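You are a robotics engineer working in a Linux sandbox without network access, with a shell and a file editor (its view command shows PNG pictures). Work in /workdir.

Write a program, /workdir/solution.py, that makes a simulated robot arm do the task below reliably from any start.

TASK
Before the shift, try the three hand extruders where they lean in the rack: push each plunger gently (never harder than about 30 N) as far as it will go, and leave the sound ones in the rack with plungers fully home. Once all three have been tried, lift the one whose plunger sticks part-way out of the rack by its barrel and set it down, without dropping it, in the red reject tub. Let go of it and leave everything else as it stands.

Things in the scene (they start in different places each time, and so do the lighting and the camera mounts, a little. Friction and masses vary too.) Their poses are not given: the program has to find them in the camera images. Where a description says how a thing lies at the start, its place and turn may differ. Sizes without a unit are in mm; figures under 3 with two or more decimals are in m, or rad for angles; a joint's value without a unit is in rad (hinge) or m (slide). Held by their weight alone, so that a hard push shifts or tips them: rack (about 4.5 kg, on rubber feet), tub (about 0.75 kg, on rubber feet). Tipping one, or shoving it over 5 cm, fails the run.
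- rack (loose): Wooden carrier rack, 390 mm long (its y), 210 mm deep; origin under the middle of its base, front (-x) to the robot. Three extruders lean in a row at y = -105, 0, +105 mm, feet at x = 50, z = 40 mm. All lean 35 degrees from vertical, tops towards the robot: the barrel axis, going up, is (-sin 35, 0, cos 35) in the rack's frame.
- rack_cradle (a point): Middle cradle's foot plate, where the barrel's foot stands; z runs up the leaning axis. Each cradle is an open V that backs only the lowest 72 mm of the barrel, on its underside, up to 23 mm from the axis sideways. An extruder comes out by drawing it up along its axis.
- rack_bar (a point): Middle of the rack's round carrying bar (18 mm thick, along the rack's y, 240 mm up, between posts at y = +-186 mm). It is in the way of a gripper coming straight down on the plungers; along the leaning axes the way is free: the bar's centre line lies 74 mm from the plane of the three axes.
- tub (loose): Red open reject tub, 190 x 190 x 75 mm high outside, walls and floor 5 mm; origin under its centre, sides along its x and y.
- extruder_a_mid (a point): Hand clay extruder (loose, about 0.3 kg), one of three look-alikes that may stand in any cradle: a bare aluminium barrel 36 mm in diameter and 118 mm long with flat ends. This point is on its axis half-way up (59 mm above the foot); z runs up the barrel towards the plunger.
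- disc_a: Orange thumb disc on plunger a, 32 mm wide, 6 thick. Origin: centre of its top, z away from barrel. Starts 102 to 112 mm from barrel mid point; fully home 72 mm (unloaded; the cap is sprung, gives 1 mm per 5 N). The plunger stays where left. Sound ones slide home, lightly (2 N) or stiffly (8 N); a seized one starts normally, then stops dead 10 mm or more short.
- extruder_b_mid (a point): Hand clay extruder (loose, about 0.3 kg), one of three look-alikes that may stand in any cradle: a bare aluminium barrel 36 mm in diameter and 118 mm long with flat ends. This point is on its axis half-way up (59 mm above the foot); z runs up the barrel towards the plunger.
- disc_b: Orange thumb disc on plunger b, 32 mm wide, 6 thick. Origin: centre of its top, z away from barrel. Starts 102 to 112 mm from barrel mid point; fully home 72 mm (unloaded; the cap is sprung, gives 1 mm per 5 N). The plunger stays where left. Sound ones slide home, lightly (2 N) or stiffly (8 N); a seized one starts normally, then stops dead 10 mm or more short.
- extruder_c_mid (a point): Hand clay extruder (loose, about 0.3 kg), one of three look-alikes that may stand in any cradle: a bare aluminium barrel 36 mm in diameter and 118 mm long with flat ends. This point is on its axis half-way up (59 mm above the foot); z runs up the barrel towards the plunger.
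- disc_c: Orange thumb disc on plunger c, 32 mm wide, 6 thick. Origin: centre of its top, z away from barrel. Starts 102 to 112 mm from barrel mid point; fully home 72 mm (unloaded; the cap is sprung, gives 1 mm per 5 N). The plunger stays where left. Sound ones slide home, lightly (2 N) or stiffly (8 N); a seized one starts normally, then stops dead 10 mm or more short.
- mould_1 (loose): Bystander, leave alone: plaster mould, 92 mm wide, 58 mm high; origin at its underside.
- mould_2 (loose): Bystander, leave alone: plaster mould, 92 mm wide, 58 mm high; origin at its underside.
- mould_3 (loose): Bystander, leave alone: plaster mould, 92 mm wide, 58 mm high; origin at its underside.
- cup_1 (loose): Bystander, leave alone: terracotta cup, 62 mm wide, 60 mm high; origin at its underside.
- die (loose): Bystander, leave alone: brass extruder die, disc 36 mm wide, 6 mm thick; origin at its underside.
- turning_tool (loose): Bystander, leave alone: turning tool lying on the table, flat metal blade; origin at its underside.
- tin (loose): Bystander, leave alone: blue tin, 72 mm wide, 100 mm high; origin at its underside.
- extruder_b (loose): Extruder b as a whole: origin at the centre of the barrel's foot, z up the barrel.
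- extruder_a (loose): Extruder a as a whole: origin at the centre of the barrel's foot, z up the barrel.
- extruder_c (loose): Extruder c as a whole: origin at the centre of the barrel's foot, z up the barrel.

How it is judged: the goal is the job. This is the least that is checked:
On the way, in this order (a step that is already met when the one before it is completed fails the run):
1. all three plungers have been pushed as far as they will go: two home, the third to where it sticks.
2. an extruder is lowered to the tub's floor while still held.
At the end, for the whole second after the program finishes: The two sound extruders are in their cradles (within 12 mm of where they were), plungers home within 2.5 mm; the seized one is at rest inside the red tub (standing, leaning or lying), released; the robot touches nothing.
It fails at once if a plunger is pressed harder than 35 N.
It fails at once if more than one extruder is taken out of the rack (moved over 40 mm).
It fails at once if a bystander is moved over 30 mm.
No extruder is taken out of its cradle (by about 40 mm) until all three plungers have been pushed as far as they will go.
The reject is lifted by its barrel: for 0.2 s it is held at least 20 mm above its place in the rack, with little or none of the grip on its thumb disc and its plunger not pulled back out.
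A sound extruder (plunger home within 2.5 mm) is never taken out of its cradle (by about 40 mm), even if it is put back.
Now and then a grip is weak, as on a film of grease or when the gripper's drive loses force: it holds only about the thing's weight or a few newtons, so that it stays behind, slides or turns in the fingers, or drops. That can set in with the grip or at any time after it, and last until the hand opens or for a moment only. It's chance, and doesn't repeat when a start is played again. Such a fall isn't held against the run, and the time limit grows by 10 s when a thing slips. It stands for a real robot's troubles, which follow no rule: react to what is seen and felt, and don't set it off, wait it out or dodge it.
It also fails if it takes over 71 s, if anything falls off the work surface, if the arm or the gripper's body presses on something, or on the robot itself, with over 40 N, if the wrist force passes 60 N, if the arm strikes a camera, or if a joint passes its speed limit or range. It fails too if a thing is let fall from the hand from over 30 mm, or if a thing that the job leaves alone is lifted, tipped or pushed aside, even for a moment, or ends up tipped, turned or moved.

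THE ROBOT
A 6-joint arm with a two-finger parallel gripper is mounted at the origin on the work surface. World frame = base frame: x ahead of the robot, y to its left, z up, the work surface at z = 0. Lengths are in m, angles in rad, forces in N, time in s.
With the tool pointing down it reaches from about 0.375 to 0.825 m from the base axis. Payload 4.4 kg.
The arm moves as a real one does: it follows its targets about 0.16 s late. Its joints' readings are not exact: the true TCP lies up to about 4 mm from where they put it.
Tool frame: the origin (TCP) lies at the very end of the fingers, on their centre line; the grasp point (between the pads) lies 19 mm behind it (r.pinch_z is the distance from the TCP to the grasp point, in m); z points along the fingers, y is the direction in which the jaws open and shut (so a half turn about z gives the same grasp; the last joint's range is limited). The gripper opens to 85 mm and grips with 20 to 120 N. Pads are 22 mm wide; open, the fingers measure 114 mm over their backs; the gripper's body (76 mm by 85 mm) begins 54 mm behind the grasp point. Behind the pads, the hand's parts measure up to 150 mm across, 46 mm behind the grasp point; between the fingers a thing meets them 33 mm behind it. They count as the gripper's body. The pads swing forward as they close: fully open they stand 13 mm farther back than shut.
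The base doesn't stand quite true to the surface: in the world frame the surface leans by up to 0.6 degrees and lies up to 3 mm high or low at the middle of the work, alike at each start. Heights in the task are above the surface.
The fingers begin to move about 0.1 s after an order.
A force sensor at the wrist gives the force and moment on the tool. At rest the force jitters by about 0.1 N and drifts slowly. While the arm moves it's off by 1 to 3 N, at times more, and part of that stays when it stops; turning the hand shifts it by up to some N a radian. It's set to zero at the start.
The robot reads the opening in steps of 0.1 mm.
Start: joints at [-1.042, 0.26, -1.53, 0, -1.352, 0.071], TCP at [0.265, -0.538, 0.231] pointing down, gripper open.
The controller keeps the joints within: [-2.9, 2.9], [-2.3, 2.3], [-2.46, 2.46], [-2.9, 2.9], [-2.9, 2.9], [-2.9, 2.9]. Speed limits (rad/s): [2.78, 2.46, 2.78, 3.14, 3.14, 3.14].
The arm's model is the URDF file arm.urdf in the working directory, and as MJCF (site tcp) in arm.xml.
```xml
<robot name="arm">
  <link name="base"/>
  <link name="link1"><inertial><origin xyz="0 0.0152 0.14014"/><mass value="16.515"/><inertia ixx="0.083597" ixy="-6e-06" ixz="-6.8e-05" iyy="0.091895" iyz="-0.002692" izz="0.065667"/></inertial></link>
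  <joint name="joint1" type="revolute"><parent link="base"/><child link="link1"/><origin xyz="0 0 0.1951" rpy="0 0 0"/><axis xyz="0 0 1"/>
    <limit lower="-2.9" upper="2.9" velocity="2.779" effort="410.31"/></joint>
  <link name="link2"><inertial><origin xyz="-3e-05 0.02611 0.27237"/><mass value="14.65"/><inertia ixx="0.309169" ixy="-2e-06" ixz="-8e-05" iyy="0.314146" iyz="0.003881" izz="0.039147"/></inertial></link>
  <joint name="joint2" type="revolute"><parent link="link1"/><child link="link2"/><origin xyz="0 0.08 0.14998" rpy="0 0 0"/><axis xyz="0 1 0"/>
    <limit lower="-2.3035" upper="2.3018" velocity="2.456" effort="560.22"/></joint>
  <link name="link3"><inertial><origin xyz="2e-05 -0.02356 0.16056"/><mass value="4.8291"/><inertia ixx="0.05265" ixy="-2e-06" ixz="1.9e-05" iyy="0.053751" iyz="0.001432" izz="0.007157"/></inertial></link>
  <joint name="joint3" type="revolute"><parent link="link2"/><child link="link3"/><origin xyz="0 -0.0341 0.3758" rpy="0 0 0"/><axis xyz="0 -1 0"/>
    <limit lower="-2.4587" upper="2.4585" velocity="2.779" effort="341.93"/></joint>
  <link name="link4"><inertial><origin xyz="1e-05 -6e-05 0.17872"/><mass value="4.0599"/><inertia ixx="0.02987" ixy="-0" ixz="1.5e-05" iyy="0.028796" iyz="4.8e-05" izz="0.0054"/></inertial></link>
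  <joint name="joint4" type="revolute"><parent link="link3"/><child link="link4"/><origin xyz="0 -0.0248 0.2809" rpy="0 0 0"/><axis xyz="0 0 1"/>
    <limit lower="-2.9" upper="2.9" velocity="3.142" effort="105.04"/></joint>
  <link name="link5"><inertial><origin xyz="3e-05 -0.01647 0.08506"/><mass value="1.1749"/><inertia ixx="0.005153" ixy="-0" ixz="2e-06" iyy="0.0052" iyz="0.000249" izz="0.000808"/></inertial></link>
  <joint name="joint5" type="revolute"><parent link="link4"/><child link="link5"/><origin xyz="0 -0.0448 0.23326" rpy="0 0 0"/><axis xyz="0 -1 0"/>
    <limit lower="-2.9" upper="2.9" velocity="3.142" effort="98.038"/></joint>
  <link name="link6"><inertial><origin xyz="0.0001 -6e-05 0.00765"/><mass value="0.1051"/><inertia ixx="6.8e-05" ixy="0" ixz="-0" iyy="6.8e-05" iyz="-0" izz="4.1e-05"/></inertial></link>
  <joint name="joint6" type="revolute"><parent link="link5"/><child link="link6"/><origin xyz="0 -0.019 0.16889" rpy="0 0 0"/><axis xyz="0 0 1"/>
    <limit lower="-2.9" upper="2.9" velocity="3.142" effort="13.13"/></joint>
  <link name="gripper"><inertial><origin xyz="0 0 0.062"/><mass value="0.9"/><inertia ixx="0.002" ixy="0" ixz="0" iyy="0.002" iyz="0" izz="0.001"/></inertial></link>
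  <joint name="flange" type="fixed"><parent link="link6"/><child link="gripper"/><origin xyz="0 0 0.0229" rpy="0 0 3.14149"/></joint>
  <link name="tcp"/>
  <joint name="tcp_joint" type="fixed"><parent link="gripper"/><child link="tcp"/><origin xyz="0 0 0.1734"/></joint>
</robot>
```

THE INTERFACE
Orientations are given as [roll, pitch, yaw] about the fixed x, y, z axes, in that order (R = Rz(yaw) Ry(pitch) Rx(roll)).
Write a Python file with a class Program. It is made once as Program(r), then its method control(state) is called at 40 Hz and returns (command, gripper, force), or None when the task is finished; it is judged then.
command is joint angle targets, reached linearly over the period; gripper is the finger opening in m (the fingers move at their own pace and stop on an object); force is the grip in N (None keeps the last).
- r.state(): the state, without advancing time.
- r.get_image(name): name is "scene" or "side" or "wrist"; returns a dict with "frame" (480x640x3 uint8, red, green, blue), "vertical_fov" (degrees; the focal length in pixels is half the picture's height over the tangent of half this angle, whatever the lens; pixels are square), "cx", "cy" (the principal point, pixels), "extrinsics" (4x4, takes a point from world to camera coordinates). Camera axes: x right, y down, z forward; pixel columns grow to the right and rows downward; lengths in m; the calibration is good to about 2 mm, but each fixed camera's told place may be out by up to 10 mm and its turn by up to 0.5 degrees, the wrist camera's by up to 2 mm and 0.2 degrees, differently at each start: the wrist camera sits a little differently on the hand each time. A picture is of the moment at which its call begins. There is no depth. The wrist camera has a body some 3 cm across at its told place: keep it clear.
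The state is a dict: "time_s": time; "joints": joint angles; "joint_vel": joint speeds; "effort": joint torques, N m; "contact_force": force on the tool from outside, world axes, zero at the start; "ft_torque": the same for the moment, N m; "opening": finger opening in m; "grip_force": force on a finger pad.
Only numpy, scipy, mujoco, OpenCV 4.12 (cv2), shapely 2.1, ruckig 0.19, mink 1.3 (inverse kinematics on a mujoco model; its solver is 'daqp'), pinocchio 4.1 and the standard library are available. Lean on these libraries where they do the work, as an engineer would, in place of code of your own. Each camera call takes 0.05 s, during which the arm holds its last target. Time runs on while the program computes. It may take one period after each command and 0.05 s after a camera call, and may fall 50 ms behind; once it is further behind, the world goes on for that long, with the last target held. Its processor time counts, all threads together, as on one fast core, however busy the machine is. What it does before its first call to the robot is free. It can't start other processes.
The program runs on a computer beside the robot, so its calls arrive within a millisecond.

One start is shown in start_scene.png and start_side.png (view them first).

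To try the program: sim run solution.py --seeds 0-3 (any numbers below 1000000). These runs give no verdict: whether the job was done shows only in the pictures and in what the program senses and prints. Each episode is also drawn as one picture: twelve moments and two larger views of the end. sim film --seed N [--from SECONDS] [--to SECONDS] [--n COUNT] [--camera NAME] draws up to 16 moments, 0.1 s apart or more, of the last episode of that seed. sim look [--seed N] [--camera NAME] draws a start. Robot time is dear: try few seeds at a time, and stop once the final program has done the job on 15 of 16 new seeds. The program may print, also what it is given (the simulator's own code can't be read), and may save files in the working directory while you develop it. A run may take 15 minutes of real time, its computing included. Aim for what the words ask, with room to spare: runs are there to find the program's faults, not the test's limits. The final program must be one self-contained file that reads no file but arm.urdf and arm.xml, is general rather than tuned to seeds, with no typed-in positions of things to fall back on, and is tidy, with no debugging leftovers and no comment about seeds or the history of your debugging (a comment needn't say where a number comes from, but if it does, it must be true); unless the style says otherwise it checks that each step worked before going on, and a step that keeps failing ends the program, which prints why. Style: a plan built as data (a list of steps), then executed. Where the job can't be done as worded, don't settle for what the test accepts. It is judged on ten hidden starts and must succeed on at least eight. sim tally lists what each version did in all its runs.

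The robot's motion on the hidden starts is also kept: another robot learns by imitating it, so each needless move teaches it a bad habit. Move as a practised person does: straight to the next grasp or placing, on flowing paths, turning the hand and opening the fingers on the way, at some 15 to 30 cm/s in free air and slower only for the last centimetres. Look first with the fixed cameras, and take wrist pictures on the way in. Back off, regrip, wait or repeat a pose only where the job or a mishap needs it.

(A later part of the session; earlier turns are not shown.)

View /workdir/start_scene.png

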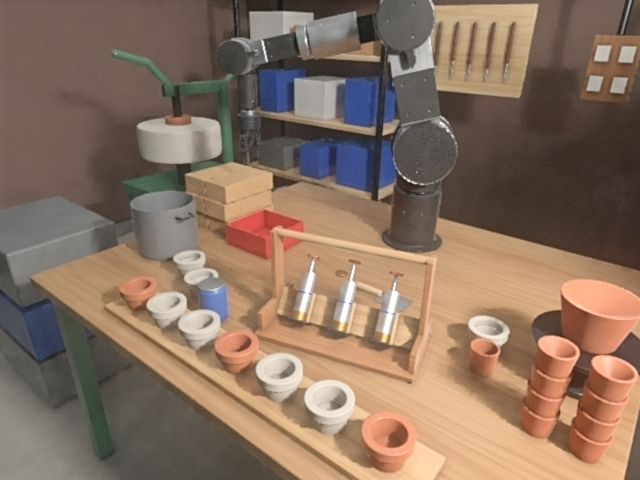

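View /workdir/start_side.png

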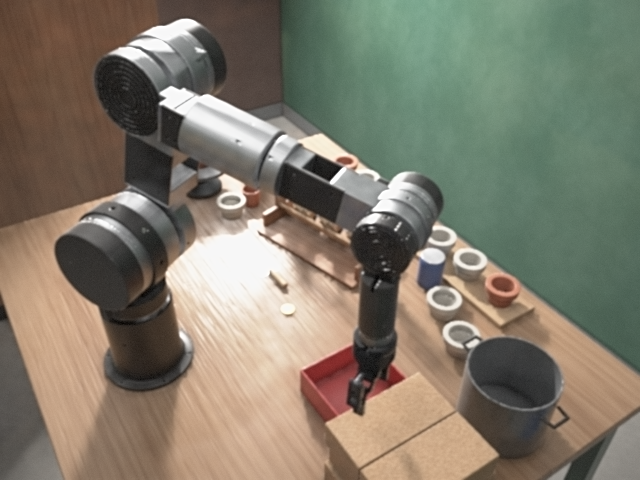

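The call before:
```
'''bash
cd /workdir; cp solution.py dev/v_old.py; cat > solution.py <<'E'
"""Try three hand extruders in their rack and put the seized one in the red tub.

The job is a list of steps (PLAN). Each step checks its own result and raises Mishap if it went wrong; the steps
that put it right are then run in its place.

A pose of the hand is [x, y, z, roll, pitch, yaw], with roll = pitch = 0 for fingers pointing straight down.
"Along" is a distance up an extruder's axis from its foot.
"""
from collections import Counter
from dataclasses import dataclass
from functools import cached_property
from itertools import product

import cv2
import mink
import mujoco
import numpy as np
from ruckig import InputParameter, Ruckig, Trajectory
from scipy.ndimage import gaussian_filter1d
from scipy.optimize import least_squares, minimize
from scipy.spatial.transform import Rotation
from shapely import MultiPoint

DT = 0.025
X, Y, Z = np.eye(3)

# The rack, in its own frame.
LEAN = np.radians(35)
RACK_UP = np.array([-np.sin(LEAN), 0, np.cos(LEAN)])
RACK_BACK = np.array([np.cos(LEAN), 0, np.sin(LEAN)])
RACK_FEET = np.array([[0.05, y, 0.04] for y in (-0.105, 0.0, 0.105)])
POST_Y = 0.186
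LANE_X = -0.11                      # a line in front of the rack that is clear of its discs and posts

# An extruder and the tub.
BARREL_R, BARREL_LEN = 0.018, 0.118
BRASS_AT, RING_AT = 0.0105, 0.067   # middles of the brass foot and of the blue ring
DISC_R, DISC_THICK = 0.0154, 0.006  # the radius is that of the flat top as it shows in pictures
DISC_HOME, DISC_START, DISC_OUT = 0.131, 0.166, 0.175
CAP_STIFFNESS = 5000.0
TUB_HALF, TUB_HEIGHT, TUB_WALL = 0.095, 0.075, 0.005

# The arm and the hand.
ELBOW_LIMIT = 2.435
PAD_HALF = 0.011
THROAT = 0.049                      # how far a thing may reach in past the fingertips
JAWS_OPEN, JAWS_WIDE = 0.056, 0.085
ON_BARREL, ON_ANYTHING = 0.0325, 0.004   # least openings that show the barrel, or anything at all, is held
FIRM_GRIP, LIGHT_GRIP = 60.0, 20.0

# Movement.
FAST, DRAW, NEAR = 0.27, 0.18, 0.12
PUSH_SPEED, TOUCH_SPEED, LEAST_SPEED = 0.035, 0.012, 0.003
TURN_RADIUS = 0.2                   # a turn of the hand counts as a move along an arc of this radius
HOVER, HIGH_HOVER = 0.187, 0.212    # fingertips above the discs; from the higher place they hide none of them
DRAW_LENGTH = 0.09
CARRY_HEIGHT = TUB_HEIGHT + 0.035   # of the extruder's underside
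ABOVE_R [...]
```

```text
seed 0: ran (21.7 s, 0.35 s of it while the program computed)
  peaks (forces smoothed over 0.04 s; joint_speed as a share of its limit): {'wrist_N': 23.75, 'joint_speed': 0.43}
  printed:
    The plungers stop [11.9 -0.2  0.2] mm short of home.
    inhand [ 2.2  0.1 -1.1] -1.1 -2.0
    floor 10.081577396019558 -0.1
    18.1 s, let_go: the hand ran into something (22 N)
    fallen (array([ 0.42219941, -0.17660638,  0.0063982 ]), array([0., 0., 1.]))
    Done: the extruder from cradle 1 is in the tub.
seed 1: ran (20.12 s, 0.39 s of it while the program computed)
  peaks (forces smoothed over 0.04 s; joint_speed as a share of its limit): {'wrist_N': 23.9, 'joint_speed': 0.35}
  printed:
    The plungers stop [ 0.3 -0.3 12.1] mm short of home.
    inhand [ 4.  -1.8 -1. ] -0.6 -2.0
    floor 16.23705759453943 0.1
    16.4 s, let_go: the hand ran into something (23 N)
    fallen (array([ 0.40957691, -0.33589983,  0.00310973]), array([0., 0., 1.]))
    Done: the extruder from cradle 3 is in the tub.
seed 4: ran (22.11 s, 0.36 s of it while the program computed)
  peaks (forces smoothed over 0.04 s; joint_speed as a share of its limit): {'wrist_N': 23.78, 'joint_speed': 0.45}
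  printed:
    The plungers stop [-0.9  0.9 12.5] mm short of home.
    inhand [ 0.8 -0.2  2.4] 2.4 0.0
    floor 11.846879193898308 1.7
    18.6 s, let_go: the hand ran into something (22 N)
    fallen (array([ 0.43173707, -0.22042934,  0.00143902]), array([0., 0., 1.]))
    Done: the extruder from cradle 3 is in the tub.
seed 5: ran (26.3 s, 0.3 s of it while the program computed)
  peaks (forces smoothed over 0.04 s; joint_speed as a share of its limit): {'wrist_N': 22.88, 'joint_speed': 0.44}
  printed:
    The plungers stop [-0.4  0.4 11.4] mm short of home.
    inhand [-0.4 -0.6  6.4] 6.4 0.0
    The extruder may have shifted in the fingers; allowing for that.
    floor 10.029964796982188 -13.1
    22.8 s, let_go: the hand ran into something (21 N)
    fallen (array([ 0.46806537, -0.34160183,  0.00441646]), array([0., 0., 1.]))
    Done: the extruder from cradle 3 is in the tub.
seed 6: ran (19.92 s, 0.33 s of it while the program computed)
  peaks (forces smoothed over 0.04 s; joint_speed as a share of its limit): {'wrist_N': 27.29, 'joint_speed': 0.42}
  printed:
    The plungers stop [-1.   1.  11.6] mm short of home.
    inhand [ 0.8  0.4 -1.4] -1.4 0.0
    floor 8.75911568020172 -1.4
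    16.3 s, let_go: the hand ran into something (19 N)
    fallen (array([ 0.57015389, -0.33479284,  0.0076053 ]), array([0., 0., 1.]))
    Done: the extruder from cradle 3 is in the tub.
seed 22: ran (21.02 s, 0.34 s of it while the program computed)
  peaks (forces smoothed over 0.04 s; joint_speed as a share of its limit): {'wrist_N': 25.17, 'joint_speed': 0.4}
  printed:
    The plungers stop [10.4 -0.7  0.7] mm short of home.
    inhand [-0.5 -0.3  0.3] 0.2 0.0
    floor 11.458329109849604 -0.4
    17.3 s, let_go: the hand ran into something (22 N)
    fallen (array([ 0.32299345, -0.31525538,  0.00675859]), array([0., 0., 1.]))
    Done: the extruder from cradle 1 is in the tub.
seed 0 drawn, picture: /workdir/pics/film_46_0.png
seed 1 drawn, picture: /workdir/pics/film_46_1.png
seed 4 drawn, picture: /workdir/pics/film_46_4.png
seed 5 drawn, picture: /workdir/pics/film_46_5.png
seed 6 drawn, picture: /workdir/pics/film_46_6.png
seed 22 drawn, picture: /workdir/pics/film_46_22.png
6 run
```

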